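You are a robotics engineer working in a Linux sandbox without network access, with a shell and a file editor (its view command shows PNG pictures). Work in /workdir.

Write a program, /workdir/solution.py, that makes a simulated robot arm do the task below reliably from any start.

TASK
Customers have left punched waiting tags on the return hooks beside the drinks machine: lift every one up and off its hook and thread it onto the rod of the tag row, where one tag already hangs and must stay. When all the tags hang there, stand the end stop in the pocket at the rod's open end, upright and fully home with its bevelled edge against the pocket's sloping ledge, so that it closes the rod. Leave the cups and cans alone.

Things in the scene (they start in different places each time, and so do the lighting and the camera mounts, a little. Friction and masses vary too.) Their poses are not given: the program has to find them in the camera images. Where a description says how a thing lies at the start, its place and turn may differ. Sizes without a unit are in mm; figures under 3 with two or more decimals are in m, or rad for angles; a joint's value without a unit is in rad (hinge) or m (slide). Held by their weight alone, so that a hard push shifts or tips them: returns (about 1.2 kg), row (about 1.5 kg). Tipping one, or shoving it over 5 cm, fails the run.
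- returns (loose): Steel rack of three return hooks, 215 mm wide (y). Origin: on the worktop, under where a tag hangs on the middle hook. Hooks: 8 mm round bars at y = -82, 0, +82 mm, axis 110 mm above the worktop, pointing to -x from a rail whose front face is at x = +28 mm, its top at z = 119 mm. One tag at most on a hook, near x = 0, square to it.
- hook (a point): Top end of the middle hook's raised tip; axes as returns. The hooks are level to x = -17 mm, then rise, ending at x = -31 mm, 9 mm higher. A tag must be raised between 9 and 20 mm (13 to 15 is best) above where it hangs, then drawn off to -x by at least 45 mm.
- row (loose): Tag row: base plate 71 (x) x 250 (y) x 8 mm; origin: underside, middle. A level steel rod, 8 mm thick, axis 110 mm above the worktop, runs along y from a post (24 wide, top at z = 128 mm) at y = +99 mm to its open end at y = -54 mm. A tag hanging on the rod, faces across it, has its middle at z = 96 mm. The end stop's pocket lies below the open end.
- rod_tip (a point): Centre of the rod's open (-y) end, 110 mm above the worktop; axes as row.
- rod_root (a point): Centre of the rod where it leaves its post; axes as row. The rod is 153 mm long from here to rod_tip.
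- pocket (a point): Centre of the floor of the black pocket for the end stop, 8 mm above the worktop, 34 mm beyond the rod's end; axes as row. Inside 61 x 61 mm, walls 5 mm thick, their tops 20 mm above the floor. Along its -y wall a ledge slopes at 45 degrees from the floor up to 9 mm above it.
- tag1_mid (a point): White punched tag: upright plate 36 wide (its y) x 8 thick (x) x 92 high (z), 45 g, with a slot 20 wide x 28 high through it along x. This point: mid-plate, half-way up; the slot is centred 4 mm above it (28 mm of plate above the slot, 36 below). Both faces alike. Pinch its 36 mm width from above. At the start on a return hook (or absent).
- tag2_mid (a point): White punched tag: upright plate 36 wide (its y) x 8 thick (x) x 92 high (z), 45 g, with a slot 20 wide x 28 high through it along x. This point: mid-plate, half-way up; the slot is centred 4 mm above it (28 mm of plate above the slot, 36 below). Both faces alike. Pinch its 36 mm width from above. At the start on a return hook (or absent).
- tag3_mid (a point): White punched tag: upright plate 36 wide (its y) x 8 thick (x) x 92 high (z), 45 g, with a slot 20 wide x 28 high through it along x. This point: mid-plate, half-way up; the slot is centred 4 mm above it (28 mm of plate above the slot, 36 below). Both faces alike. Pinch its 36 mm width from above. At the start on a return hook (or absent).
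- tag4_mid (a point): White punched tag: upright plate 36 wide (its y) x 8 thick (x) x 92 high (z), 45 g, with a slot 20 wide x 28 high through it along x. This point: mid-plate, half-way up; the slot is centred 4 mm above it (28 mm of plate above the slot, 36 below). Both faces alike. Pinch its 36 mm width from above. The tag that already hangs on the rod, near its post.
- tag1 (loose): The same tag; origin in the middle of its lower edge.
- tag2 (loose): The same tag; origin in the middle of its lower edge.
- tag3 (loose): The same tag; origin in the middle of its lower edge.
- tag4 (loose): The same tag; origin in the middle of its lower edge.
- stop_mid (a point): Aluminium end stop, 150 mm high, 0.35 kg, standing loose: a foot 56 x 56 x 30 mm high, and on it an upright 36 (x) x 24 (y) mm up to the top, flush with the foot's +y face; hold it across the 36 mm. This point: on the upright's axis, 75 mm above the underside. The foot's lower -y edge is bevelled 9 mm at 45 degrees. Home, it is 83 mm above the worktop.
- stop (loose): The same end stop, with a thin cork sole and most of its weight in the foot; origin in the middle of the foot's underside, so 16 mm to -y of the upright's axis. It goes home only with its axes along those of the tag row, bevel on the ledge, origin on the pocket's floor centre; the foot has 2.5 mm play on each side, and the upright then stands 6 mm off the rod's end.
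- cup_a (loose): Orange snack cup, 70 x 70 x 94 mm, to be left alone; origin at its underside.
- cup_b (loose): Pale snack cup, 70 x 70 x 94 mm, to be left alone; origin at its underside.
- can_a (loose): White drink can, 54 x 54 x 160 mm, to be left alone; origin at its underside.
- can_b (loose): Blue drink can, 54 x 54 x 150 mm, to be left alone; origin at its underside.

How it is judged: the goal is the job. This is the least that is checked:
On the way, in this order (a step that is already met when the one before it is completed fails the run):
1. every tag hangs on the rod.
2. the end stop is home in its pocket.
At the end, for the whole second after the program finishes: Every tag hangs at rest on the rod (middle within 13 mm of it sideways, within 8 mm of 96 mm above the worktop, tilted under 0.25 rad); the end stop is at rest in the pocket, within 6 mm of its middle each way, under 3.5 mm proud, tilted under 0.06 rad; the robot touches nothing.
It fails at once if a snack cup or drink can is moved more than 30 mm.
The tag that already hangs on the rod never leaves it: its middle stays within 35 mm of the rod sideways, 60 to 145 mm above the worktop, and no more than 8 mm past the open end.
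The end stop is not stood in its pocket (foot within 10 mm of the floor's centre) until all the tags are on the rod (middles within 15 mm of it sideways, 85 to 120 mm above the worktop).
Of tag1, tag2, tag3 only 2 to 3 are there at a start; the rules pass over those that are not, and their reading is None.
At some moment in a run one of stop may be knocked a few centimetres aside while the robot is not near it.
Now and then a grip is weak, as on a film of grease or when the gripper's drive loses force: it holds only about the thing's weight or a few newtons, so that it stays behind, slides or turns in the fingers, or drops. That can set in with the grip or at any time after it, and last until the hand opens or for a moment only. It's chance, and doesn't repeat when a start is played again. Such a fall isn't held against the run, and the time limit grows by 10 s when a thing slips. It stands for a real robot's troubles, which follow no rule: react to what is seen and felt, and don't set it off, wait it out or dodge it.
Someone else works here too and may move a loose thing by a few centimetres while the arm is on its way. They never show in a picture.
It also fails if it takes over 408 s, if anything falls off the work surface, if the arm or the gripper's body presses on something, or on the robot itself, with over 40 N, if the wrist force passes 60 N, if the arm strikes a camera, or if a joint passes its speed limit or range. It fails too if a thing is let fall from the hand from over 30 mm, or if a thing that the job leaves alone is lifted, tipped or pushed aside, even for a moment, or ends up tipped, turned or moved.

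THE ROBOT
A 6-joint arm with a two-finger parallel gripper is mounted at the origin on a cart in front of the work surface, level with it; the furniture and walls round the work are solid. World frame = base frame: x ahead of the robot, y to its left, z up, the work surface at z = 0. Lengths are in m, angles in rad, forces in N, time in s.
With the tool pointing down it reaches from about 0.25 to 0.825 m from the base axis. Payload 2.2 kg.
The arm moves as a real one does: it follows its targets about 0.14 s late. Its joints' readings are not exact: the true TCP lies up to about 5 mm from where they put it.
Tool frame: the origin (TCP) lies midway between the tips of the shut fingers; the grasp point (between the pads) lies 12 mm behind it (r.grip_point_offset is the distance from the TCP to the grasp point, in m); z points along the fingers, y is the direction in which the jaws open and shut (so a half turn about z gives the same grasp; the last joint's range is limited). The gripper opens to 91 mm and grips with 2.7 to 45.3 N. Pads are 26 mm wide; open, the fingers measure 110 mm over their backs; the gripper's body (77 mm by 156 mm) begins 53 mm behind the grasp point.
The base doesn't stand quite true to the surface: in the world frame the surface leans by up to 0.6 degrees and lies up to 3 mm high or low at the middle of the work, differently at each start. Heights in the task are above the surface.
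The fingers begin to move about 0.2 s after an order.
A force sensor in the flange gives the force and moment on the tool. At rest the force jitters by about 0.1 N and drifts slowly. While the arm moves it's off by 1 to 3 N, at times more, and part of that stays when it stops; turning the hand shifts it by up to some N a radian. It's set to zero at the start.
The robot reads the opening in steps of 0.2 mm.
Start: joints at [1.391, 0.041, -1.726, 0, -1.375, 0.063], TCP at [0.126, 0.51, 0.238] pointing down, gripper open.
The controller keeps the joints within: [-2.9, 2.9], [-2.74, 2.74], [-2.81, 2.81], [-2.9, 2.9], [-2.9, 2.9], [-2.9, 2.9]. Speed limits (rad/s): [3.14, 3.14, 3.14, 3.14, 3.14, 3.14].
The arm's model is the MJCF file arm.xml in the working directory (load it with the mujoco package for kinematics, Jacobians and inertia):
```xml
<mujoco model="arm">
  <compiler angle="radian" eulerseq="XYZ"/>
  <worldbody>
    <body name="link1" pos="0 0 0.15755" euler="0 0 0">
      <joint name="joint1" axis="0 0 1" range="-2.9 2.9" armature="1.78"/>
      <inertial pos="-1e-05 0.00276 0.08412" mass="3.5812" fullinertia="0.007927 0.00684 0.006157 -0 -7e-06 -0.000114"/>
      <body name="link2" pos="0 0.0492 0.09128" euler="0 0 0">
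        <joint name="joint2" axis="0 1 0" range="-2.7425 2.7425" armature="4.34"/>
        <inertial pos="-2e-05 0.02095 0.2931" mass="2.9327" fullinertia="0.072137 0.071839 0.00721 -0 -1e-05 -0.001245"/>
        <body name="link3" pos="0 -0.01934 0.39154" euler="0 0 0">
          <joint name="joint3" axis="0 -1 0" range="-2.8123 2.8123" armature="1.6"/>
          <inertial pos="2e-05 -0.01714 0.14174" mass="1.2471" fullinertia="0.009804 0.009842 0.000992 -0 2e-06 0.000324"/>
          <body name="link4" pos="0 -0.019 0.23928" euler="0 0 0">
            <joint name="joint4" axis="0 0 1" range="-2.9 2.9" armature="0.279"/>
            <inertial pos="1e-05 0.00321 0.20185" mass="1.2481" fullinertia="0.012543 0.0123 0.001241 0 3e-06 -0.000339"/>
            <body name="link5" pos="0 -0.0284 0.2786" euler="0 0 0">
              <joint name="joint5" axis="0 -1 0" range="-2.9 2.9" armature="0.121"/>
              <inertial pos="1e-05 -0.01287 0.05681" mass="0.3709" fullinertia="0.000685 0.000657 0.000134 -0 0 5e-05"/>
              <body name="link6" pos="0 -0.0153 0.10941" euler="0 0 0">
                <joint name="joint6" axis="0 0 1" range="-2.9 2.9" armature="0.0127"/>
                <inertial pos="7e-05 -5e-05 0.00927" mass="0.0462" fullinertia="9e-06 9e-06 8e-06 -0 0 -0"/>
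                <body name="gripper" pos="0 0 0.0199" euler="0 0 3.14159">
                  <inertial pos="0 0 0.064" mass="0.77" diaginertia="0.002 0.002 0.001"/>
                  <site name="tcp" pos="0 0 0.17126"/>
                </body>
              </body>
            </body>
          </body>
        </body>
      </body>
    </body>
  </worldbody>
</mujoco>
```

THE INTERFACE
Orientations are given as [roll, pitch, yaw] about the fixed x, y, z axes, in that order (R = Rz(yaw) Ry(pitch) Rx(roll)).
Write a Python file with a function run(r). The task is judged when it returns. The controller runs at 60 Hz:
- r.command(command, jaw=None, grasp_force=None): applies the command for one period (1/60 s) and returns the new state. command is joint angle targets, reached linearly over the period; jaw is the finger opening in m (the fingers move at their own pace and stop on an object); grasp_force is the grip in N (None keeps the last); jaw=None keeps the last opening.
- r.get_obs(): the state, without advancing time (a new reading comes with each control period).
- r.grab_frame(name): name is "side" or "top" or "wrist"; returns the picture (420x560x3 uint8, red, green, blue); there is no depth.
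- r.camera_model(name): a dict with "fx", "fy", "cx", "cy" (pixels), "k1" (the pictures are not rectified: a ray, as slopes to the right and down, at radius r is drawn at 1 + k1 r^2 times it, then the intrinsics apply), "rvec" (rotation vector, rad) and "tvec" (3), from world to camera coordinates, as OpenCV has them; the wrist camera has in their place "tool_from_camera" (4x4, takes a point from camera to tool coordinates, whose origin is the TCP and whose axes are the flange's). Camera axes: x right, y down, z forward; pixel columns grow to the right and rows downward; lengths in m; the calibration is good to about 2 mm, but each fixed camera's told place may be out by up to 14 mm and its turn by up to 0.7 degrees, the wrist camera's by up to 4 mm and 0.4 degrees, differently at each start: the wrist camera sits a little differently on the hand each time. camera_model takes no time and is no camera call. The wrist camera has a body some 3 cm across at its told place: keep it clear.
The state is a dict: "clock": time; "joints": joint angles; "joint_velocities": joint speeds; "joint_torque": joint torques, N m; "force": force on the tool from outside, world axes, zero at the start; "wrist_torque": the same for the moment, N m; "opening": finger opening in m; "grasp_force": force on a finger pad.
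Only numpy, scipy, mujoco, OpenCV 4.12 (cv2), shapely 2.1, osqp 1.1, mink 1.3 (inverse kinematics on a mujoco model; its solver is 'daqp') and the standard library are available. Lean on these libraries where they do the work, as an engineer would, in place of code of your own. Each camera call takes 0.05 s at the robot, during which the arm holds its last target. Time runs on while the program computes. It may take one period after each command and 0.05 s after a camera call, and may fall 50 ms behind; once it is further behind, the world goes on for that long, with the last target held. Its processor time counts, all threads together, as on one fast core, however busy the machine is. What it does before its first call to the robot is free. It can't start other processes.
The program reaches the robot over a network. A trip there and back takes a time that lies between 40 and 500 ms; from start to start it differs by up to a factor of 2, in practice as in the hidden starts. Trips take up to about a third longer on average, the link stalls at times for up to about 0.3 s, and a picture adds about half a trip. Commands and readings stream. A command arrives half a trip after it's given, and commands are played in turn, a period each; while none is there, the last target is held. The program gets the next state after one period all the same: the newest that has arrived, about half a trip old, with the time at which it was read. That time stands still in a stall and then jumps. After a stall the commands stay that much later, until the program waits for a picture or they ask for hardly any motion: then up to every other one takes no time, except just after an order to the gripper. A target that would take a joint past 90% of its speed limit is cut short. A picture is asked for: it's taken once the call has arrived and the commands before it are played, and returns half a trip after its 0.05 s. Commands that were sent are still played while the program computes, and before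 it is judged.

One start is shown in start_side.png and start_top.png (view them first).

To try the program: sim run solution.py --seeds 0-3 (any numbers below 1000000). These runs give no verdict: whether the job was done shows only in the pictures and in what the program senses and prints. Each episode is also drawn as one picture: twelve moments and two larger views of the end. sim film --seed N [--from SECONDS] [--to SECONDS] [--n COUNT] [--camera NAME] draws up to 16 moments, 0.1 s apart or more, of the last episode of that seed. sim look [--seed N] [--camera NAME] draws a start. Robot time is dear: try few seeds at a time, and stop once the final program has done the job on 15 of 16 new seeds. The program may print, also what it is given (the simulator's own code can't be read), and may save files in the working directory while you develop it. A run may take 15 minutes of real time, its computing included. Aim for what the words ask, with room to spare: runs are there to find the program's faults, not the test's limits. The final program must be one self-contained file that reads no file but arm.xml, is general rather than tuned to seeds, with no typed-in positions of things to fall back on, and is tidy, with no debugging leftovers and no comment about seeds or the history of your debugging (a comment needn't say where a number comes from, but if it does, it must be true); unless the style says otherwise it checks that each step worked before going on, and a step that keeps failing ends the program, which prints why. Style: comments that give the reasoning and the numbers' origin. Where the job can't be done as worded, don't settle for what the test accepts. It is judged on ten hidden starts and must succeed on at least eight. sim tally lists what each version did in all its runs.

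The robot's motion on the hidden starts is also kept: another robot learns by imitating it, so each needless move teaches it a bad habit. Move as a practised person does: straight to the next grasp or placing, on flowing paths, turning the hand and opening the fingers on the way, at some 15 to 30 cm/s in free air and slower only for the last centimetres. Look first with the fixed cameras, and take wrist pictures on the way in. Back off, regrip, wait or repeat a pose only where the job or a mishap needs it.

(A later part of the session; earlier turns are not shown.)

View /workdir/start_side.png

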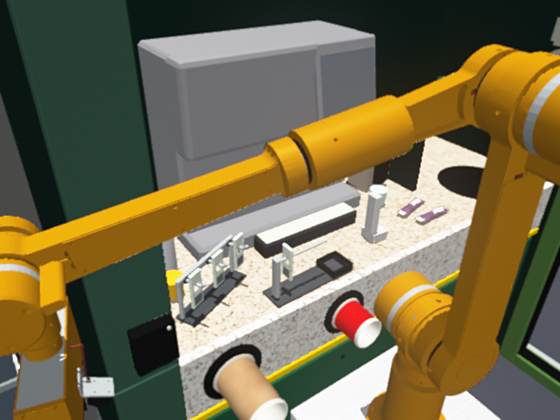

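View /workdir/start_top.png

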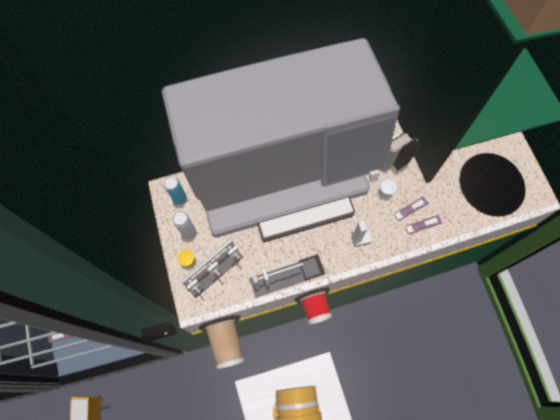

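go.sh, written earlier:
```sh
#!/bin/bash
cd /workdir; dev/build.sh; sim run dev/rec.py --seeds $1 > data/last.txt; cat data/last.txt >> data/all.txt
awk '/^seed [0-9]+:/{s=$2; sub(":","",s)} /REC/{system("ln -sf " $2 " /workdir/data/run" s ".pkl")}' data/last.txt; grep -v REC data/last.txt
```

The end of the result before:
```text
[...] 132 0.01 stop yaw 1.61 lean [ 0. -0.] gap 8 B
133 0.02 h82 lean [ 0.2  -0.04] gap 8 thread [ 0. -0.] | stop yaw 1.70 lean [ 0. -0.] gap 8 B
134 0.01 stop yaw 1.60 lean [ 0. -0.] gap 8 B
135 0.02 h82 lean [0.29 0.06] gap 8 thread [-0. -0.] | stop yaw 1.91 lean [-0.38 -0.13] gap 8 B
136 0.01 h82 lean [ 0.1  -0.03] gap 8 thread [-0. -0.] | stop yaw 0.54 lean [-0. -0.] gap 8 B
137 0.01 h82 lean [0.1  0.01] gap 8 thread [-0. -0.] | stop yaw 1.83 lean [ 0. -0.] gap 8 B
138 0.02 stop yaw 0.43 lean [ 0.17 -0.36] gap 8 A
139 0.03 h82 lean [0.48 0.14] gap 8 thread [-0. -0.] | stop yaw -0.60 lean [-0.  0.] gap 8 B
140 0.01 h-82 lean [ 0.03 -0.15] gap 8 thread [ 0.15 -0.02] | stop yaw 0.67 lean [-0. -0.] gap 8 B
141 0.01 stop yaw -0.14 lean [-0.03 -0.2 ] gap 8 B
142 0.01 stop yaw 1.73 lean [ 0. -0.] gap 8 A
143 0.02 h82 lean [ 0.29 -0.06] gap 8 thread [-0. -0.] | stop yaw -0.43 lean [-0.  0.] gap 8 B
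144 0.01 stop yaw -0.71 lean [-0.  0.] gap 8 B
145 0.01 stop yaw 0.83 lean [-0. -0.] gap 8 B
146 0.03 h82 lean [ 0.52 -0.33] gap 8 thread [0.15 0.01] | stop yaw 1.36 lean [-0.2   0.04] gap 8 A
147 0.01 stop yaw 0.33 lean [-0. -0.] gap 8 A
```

```bash
cd /workdir/dev; ./go.sh 0,1,102,110
```

```text
seed 0: ran (53.78 s, 0.85 s of it while the program computed)
  peaks (forces smoothed over 0.04 s; joint_speed as a share of its limit): {'wrist_N': 10.21, 'joint_speed': 0.69}
  printed:
    5.2 rack searched [ 467.2   10.8    7.7    6.1    1.1 -188.8] 0.72 0.2
    5.2   hook -82 [  1.1   0.2  -0.2   4.4  -3.1 -12.6] 0.82
    5.2   hook 0 [-4.7 -0.2 -0.6  1.2 -1.6 -4.5] 0.85
    5.2   hook 82 [ 5.3 -0.1 -0.2  7.2 -2.3 12.1] 0.8
    5.2 grasp [ 462.6   10.9  113.7    6.1    1.1 -188.8]
    10.3   held [-0.7  0.1 -0.7  1.5 -4.   3. ] 0.94 15.0 0.0358 [-1.7  0.4 -0.8]
    10.3 row [ 475.3 -249.4    3.6   -1.5   -3.5   96.9] 0.95
    10.3   hung 0 [75.9 -0.  -0.  -0.3  0.5  1.3] 0.77
    12.6   held [ 0.2 -0.   0.4  0.6  0.9  0.9] 0.92 15.0 0.0358 [-2.3  0.5 -0.5]
    12.6 row [ 475.7 -245.4    3.6    1.1   -4.1   94.3] 0.84
    12.6   rod in tag [  3.5  -0.6 -14.4  -1.2  -3.5  -3.5]
    16.2 rack [ 465.    10.6    7.6    6.2    2.7 -191.4] 0.8
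    16.2   hook -82 [ 1.  -0.  -0.6 -0.3 -5.3 -0.9] 0.81
    16.2   hook 0 [   8.8    4.6   -0.2 -108.6    0.8   -5.6] 0.15
    16.2 grasp [ 450.6  -70.8  113.2    6.2    2.7 -191.4]
    21.0   held [ 1.1 -0.1 -0.8  0.3 -7.2  0.8] 0.93 15.0 0.0358 [-2.3  0.4 -0.5]
    21.0 row [ 475.6 -249.5    3.6   -0.7   -4.6   97.4] 0.95
    21.0   hung 0 [76.1 -0.   0.   0.4  1.4 -0.1] 0.76
    21.0   hung 1 [17.3 -0.1 -0.  -1.4 -0.5 -8.8] 0.64
    23.1   held [-0.   0.   0.  -0.1 -0.8  1.8] 0.89 15.0 0.0358 [-1.9 -0.2 -0.3]
    23.1 row searched [ 475.7 -245.4    3.9    5.9   -3.9   93.4] 0.69 0.69
    23.1   rod in tag [  3.4  -0.4 -13.9   0.6  -6.4  -6.3]
    27.2 rack [ 467.8   12.1    8.1    8.9    1.1 -195.7] 0.8
    27.2   hook 0 [  9.5  -7.7  -2.3 307.7 -12.1   2. ] 0.16
    27.2   hook 82 [ 5.4 -0.2 -0.3  3.4 -3.2  1.9] 0.86
    27.2 grasp [ 489.1   90.3  114.8    8.9    1.1 -195.7]
    32.5   held [-1.2 -0.2 -1.2 -1.7 -1.   0.6] 0.93 15.0 0.0358 [-1.9  0.6 -1. ]
    32.5 row [ 475.6 -248.2    3.5    3.    -5.1   98.7] 0.96
    32.5   hung 0 [76.3 -0.1  0.  -0.4  3.8 -1.2] 0.74
    32.5   hung 1 [17.6 -0.1  0.  -0.9 -2.3 -9.9] 0.63
    32.5   hung 2 [-5.2 -0.1  0.  -3.8  0.4 -3. ] 0.77
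    34.4   held [ 0.1  0.1  0.3  0.  -0.9  4.3] 0.88 15.0 0.0358 [-1.6 -0.2 -0.5]
    34.4 row [ 475.5 -246.8    3.6    2.9   -4.3   94.9] 0.92
    34.4   rod in tag [  1.3   0.1 -14.3   0.9   1.   -8.2]
    36.9 row [ 475.8 -246.4    5.4    4.8   -4.6   95.1] 0.83
    36.9   hung 0 [75.7  0.1  0.1  0.2  5.5 -0.5] 0.65
    36.9   hung 1 [17.2  0.1  0.2  0.9  0.4 -8.6] 0.73
    36.9   hung 2 [-5.3 -0.   0.3 -3.2 -2.3  1.5] 0.85
    36.9   hung 3 [-29.4  -0.2   0.6 -14.5   0.   -5.2] 0.88
    40.9 stop [ 540.5 -468.1    7.7   -0.     0.  1682.8] [ 544.3 -468.9    1.5   -1.8   -2.6 1687.1] 0.95
    40.9 grasp [  531.   -470.5   106.8   306.3    18.4 -3010.3]
    47.2   held [ 0.3 -1.5  2.4 -2.5 -1.1  0.1] 0.93 25.0 0.036 [-1.5  0.5 -3.9]
    47.2 row [ 471.2 -246.     2.     4.1    1.1  101.2] 0.94
    49.0   held [  0.6  10.1   1.5  78.4  -6.7 -16.9] 0.66 25.0 0.036 [-1.7  0.9 -3.9]
    49.0 row [ 475.3 -246.4    3.5    4.3   -2.6   95.8] 0.84
    49.0   stop in pocket [ -2.7   9.8  28.2  78.   -3.  -11.7]
    50.7   held [  0.2  -0.9   0.2 -10.4  -1.4  -2.2] 0.54 25.0 0.036 [-3.6  2.5  8.5]
    50.7 row searched [ 476.6 -254.4    3.3    4.3   -2.2  116.8] 0.64 0.64
    50.7   stop in pocket [ -0.6   6.7   3.9 -14.4  -4.6 -20.6]
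    52.1 done
seed 1: ran (50.25 s, 0.67 s of it while the program computed)
  peaks (forces smoothed over 0.04 s; joint_speed as a share of its limit): {'wrist_N': 5.42, 'joint_speed': 0.44}
  printed:
    5.8 rack searched [ 428.4 -251.6    6.    -5.3   16.4 -380.6] 0.68 0.17
    5.8   hook -82 [-0.5 -0.1  0.1  5.  -6.8  1. ] 0.59
    5.8   hook 0 [ 3.8 -0.3 -0.1  4.5 -3.   2.4] 0.8
    5.8 grasp [ 399.2 -327.5  112.6   -5.3   16.4 -380.6]
    10.7   held [ -2.5   0.1  -2.9   1.7 -21.9   8.4] 0.8 15.0 0.0358 [ 0.6  0.4 -0.8]
    10.7 row [436.9  76.1   3.   -1.    0.5 -31.2] 0.87
    10.7   hung 0 [74.  -1.2 -0.1 55.  -0.  -0. ] 0.0
    13.0   held [ 0.8 -0.1  1.5  0.7 15.7 -2.7] 0.88 15.0 0.0358 [ 0.5  0.7 -0.1]
    13.0 row [436.5  76.3   2.9   1.2   0.8 -33.2] 0.81
    13.0   rod in tag [ -0.5   0.5 -15.5   0.2 -17.7   0.9]
    16.7 rack [ 428.2 -251.7    6.7   -5.1   19.7 -381.5] 0.74
    16.7   hook -82 [  9.   -6.8  -2.1 336.9  -6.5   5.7] 0.12
    16.7   hook 0 [ 3.7 -0.  -0.3  7.1 -5.   1.3] 0.7
    16.7   hook 82 [-4.6 -0.3 -0.1 11.6 -0.3 11.2] 0.86
    16.7 grasp [ 433.7 -252.9  112.7   -5.1   19.7 -381.5]
    21.5   held [-1.2  0.3 -2.   3.5 -8.8  4.7] 0.82 15.0 0.0358 [-0.   0.8 -0.1]
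    21.5 row [437.5  76.3   2.8  -0.   -0.3 -29.6] 0.86
    21.5   hung 0 [73.6 -0.1 -0.  -2.   0.4  0.6] 0.5
    21.5   hung 1 [ 19.4  -1.2   0.   55.2  -1.3 -16.2] 0.63
    23.5   held [ 0.3 -0.2  0.7 -0.1  2.8  0.4] 0.81 15.0 0.0358 [ 0.7  0.7 -0.4]
    23.5 row searched [436.7  75.7   4.3   1.8   1.5 -34. ] 0.69 0.69
    23.5   rod in tag [ -1.    0.5 -12.9   1.3  -4.8  -4.7]
    27.1 rack [ 428.7 -251.6    6.9   -2.8   23.2 -382.2] 0.74
    27.1   hook 0 [ 12.   -7.2  -2.2 349.5  16.7   5.2] 0.2
    27.1   hook 82 [-5.  -0.1 -0.2  4.8 -6.5  3.3] 0.81
    27.1 grasp [ 457.  -173.9  112.4   -2.8   23.2 -382.2]
    31.8   held [ -1.3   0.3  -2.2   3.5 -11.9   4.9] 0.83 15.0 0.0358 [ 0.1  0.6 -0.1]
    31.8 row [435.9  75.3   1.3  -0.    2.5 -30.3] 0.87
    31.8   hung 0 [73.5 -0.1 -0.  -1.4  0.6  1.2] 0.6
    31.8   hung 1 [19.5 -1.3 -0.  52.  -3.5 -9.7] 0.63
    31.8   hung 2 [-4.3 -2.2 -0.1 67.2  0.4 -5.3] 0.94
    33.7   held [ 0.7 -0.2  1.9  0.2 24.9  2.8] 0.82 15.0 0.0358 [ 0.3  0.6 -0.8]
    33.7 row [438.4  75.8   4.4  -1.5  -2.6 -31.5] 0.77
    33.7   rod in tag [  0.4  -2.7 -12.   -6.9 -23.9  -4.2]
    36.0 row [436.6  75.5   4.4   2.3  -0.3 -33.5] 0.72
    36.0   hung 0 [73.7 -0.   0.1 -0.6  1.9  6.6] 0.65
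    36.0   hung 1 [19.4 -1.1  0.1 52.9  1.  -1.1] 0.71
    36.0   hung 2 [-4.3 -1.9 -0.  86.9  1.2  8.9] 0.78
    36.0   hung 3 [-27.2  -7.   -2.  420.7   5.4  13.3] 0.75
    38.9 stop [ 412.5 -478.2    6.    -0.     0.   -47.1] [ 416.4 -482.2    1.9   -6.1    3.6    6.5] 0.88
    38.9 grasp [ 416.6 -465.6  106.8   -2.     7.6 1577.3]
    44.1   held [-0.   0.7  1.7  6.2  1.1  4.1] 0.85 25.0 0.036 [ 0.8  0.4 -2.5]
    44.1 row [435.2  75.4   2.3   2.    1.5 -33.3] 0.83
    45.9   held [ 0.1  0.1  1.   0.2 -0.8 -2.6] 0.88 25.0 0.036 [ 0.5  0.2 -3.1]
    45.9 row [436.1  75.1   2.9   0.2   0.4 -32.7] 0.81
    45.9   stop in pocket [-0.7 -0.6 28.3  2.   0.1 -3.3]
    47.5   held [-0.   0.5  0.3  2.5  0.2 -1.6] 0.97 25.0 0.036 [-0.2  0.2 -0.3]
    47.5 row [436.3  75.2   2.9   0.2  -0.6 -31.6] 0.86
    47.5   stop in pocket [-0.3  0.4  1.1  2.6  1.2 -2.7]
    48.7 done
seed 102: ran (20.49 s, 0.53 s of it while the program computed)
  peaks (forces smoothed over 0.04 s; joint_speed as a share of its limit): {'wrist_N': 14.47, 'joint_speed': 0.52}; upsets: ['stop was moved 26 mm at 9.6 s']
  printed:
    4.5 rack searched [ 508.3  158.5    4.5    3.7    1.  -192.8] 0.74 0.1
    4.5   hook -82 [  8.6  -3.   -0.7 241.2  -6.9 -18.1] 0.28
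    4.5   hook 0 [  1.   -0.2  -0.1   2.9  -6.8 -10. ] 0.87
    4.5   hook 82 [ -2.3   0.4   0.5  -0.1  -7.1 -25.7] 0.76
    4.5 grasp [ 509.3  157.6  110.5    3.7    1.  -192.8]
    9.8   held [-1.5  0.  -1.9  0.  -9.   1.7] 0.81 15.0 0.0358 [-0.2  0.8  0.4]
    9.8 row [ 435.6 -220.6    0.4    0.5   -8.3   33.7] 0.9
    9.8   hung 0 [75.   0.2  0.  -4.5  1.4  0. ] 0.77
    12.0   held [ 0.4 -0.1  1.   0.5  1.   0.5] 0.87 15.0 0.0358 [ 0.  -0.2  0.1]
    12.0 row [ 434.6 -217.1    0.5    1.4   -8.6   30. ] 0.83
    12.0   rod in tag [  3.2   0.9 -14.9  -1.   -2.3  -4.2]
    15.7 rack [ 509.6  157.7    5.     3.    -2.9 -197.1] 0.74
    15.7   hook -82 [  8.   -6.8  -2.1 330.7  10.1 -27.9] 0.17
    15.7   hook 0 [ 13.   -8.4  -2.6 330.4   5.4  -7.7] 0.19
    15.7   hook 82 [ -2.4  -0.    0.9  23.9  -4.  -29.8] 0.72
    15.7 grasp [ 522.2  234.4  122.2  501.4  -52.1 -192.3]
    Traceback (most recent call last):
      File "/workdir/dev/rec.py", line 1228, in run
        try: _run(rec)
             ~~~~^^^^^
      File "/workdir/dev/rec.py", line 1206, in run
        Job(r).run()
        ~~~~~~~~~~^^
      File "/workdir/dev/rec.py", line 1195, in run
        self.unhook(min(self.waiting))
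        ~~~~~~~~~~~^^^^^^^^^^^^^^^^^^^
      File "/workdir/dev/rec.py", line 1059, in unhook
        self.pick(plan, TAG, TAG_FORCE)
        ~~~~~~~~~^^^^^^^^^^^^^^^^^^^^^^
      File "/workdir/dev/rec.py", line 1011, in pick
        raise Mishap("the fingers closed on nothing")
    program.Mishap: the fingers closed on nothing
    
seed 110: ran (52.67 s, 0.82 s of it while the program computed)
  peaks (forces smoothed over 0.04 s; joint_speed as a share of its limit): {'wrist_N': 9.86, 'joint_speed': 0.53}
  printed:
    6.1 rack searched [ 445.5 -219.9    2.6   -3.1  -12.1 -187.9] 0.71 0.18
    6.1   hook -82 [ 3.1 -0.1 -0.   1.5 -2.9  0.9] 0.73
    6.1   hook 0 [ 2.2 -0.2 -0.1 -2.8 -7.3 11. ] 0.81
    6.1 grasp [ 431.9 -300.7  108.8   -3.1  -12.1 -187.9]
    11.3   held [-1.4  0.  -1.4  0.7 -4.3  1.9] 0.93 15.0 0.0358 [ 0.1  1.2 -0.1]
    11.3 row [450.7 124.5   0.3   0.9 -14.   88. ] 0.92
    11.3   hung 0 [74.  -1.2 -0.1 55.   0.  -0. ] 0.0
    13.6   held [ 0.3 -0.2  0.5  2.9  3.7  2.6] 0.9 15.0 0.0358 [ 0.8  0.4 -0.5]
    13.6 row [450.4 125.7   1.5   5.6 -16.2  84.3] 0.79
    13.6   rod in tag [  0.5   0.5 -13.   -5.2  -8.4  -6.2]
    17.5 rack [ 446.3 -219.6    3.1   -2.8  -10.8 -188.3] 0.76
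    17.5   hook -82 [  5.5  -7.5  -2.3 326.5  -4.2   7.1] 0.23
    17.5   hook 0 [ 2.  -0.1 -0.2  0.6 -5.6 -1.3] 0.78
    17.5   hook 82 [-0.2  0.1 -0.1  5.6 -4.3 11.3] 0.86
    17.5 grasp [ 447.1 -219.6  109.1   -2.8  -10.8 -188.3]
    22.3   held [ -1.4   0.1  -1.6   1.6 -10.    2.3] 0.91 15.0 0.0358 [ 0.6  1.2 -0.2]
    22.3 row [451.5 126.7   0.9   4.9 -17.   87.4] 0.9
    22.3   hung 0 [73.7 -0.  -0.  -0.8  0.3  2.1] 0.5
    22.3   hung 1 [ 19.8  -1.3   0.   88.   -3.6 -14.3] 0.64
    24.4   held [-0.2 -0.1  0.5  0.5 24.1  3.3] 0.74 15.0 0.0358 [ 0.5  0.4 -0.4]
    24.4 row searched [450.7 125.6   1.9   0.4 -16.4  84.4] 0.67 0.67
    24.4   rod in tag [  0.1   0.8 -13.2   0.4 -19.7  -6.2]
    28.3 rack [ 446.2 -219.1    2.9   -0.4  -10.2 -186.8] 0.79
    28.3   hook 0 [  8.9  -5.9  -1.2 226.4  13.2  39.5] 0.27
    28.3   hook 82 [-0.3  0.  -0.2 -0.6 -8.   1.4] 0.87
    28.3 grasp [ 460.1 -138.3  108.9   -0.4  -10.2 -186.8]
    33.1   held [-0.7  0.  -0.9  0.8 -7.8  2.7] 0.94 15.0 0.0358 [ 0.3  0.9 -0.6]
    33.1 row [452.6 126.3   1.1   0.6 -19.6  90.8] 0.91
    33.1   hung 0 [73.7 -0.  -0.  -1.3  0.3  0.3] 0.53
    33.1   hung 1 [ 19.8  -1.5   0.   87.5  -8.4 -10.8] 0.65
    33.1   hung 2 [-2.6 -2.1 -0.2 93.7 -6.  -7. ] 0.94
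    35.0   held [ 0.1 -0.1  1.7 -0.  -6.7 -0.3] 0.68 15.0 0.0358 [ 0.7  1.3 -0.5]
    35.0 row searched [450.2 124.4   0.9   3.8 -15.6  85. ] 0.7 0.7
    35.0   rod in tag [ -1.8   0.4 -14.3   0.4   2.6  -5.9]
    37.6 row [450.7 124.7   1.6   6.1 -16.9  86. ] 0.78
    37.6   hung 0 [73.8 -0.2  0.2 -0.1  5.9  3. ] 0.63
    37.6   hung 1 [20.2 -1.6  0.  81.4 -1.8  5. ] 0.83
    37.6   hung 2 [-2.3 -2.   0.  99.4 -2.2  8.6] 0.84
    37.6   hung 3 [-26.6  -2.3   0.5  31.6  -0.3   3.2] 0.86
    40.6 stop [ 500.  -410.1    2.6    0.     0.  3127. ] [ 499.5 -409.1    1.6  -19.2   -7.2 3116. ] 0.92
    40.6 grasp [ 497.7 -431.4  107.6 -314.5  303.4 1520.9]
    46.3   held [ 0.2  0.7 -0.4 -7.  -1.6  0.6] 0.8 25.0 0.036 [-5.3  3.9 -3.3]
    46.3 row [448.4 126.7  -0.6   5.5 -16.2  83.5] 0.85
    48.2   held [ 0.1 -1.1  1.3 -9.3 -0.3  0.9] 0.88 25.0 0.036 [-5.3  3.6 -2.9]
    48.2 row [449.7 125.1   1.3   6.  -16.2  86.2] 0.89
    48.2   stop in pocket [ -1.1  -0.4  27.7 -10.   -0.9  -1.9]
    49.8   held [-0.1 -0.2  0.3 -2.4  1.  -0.1] 0.96 25.0 0.036 [-8.   3.6  8.3]
    49.8 row [449.6 125.5   1.4  10.  -15.7  85.1] 0.93
    49.8   stop in pocket [-0.1 -0.1  2.4 -5.1  1.2  1. ]
    51.0 done
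seed 0 drawn, picture: /workdir/pics/film_18_0.png
seed 1 drawn, picture: /workdir/pics/film_18_1.png
seed 102 drawn, picture: /workdir/pics/film_18_102.png
seed 110 drawn, picture: /workdir/pics/film_18_110.png
4 run
```

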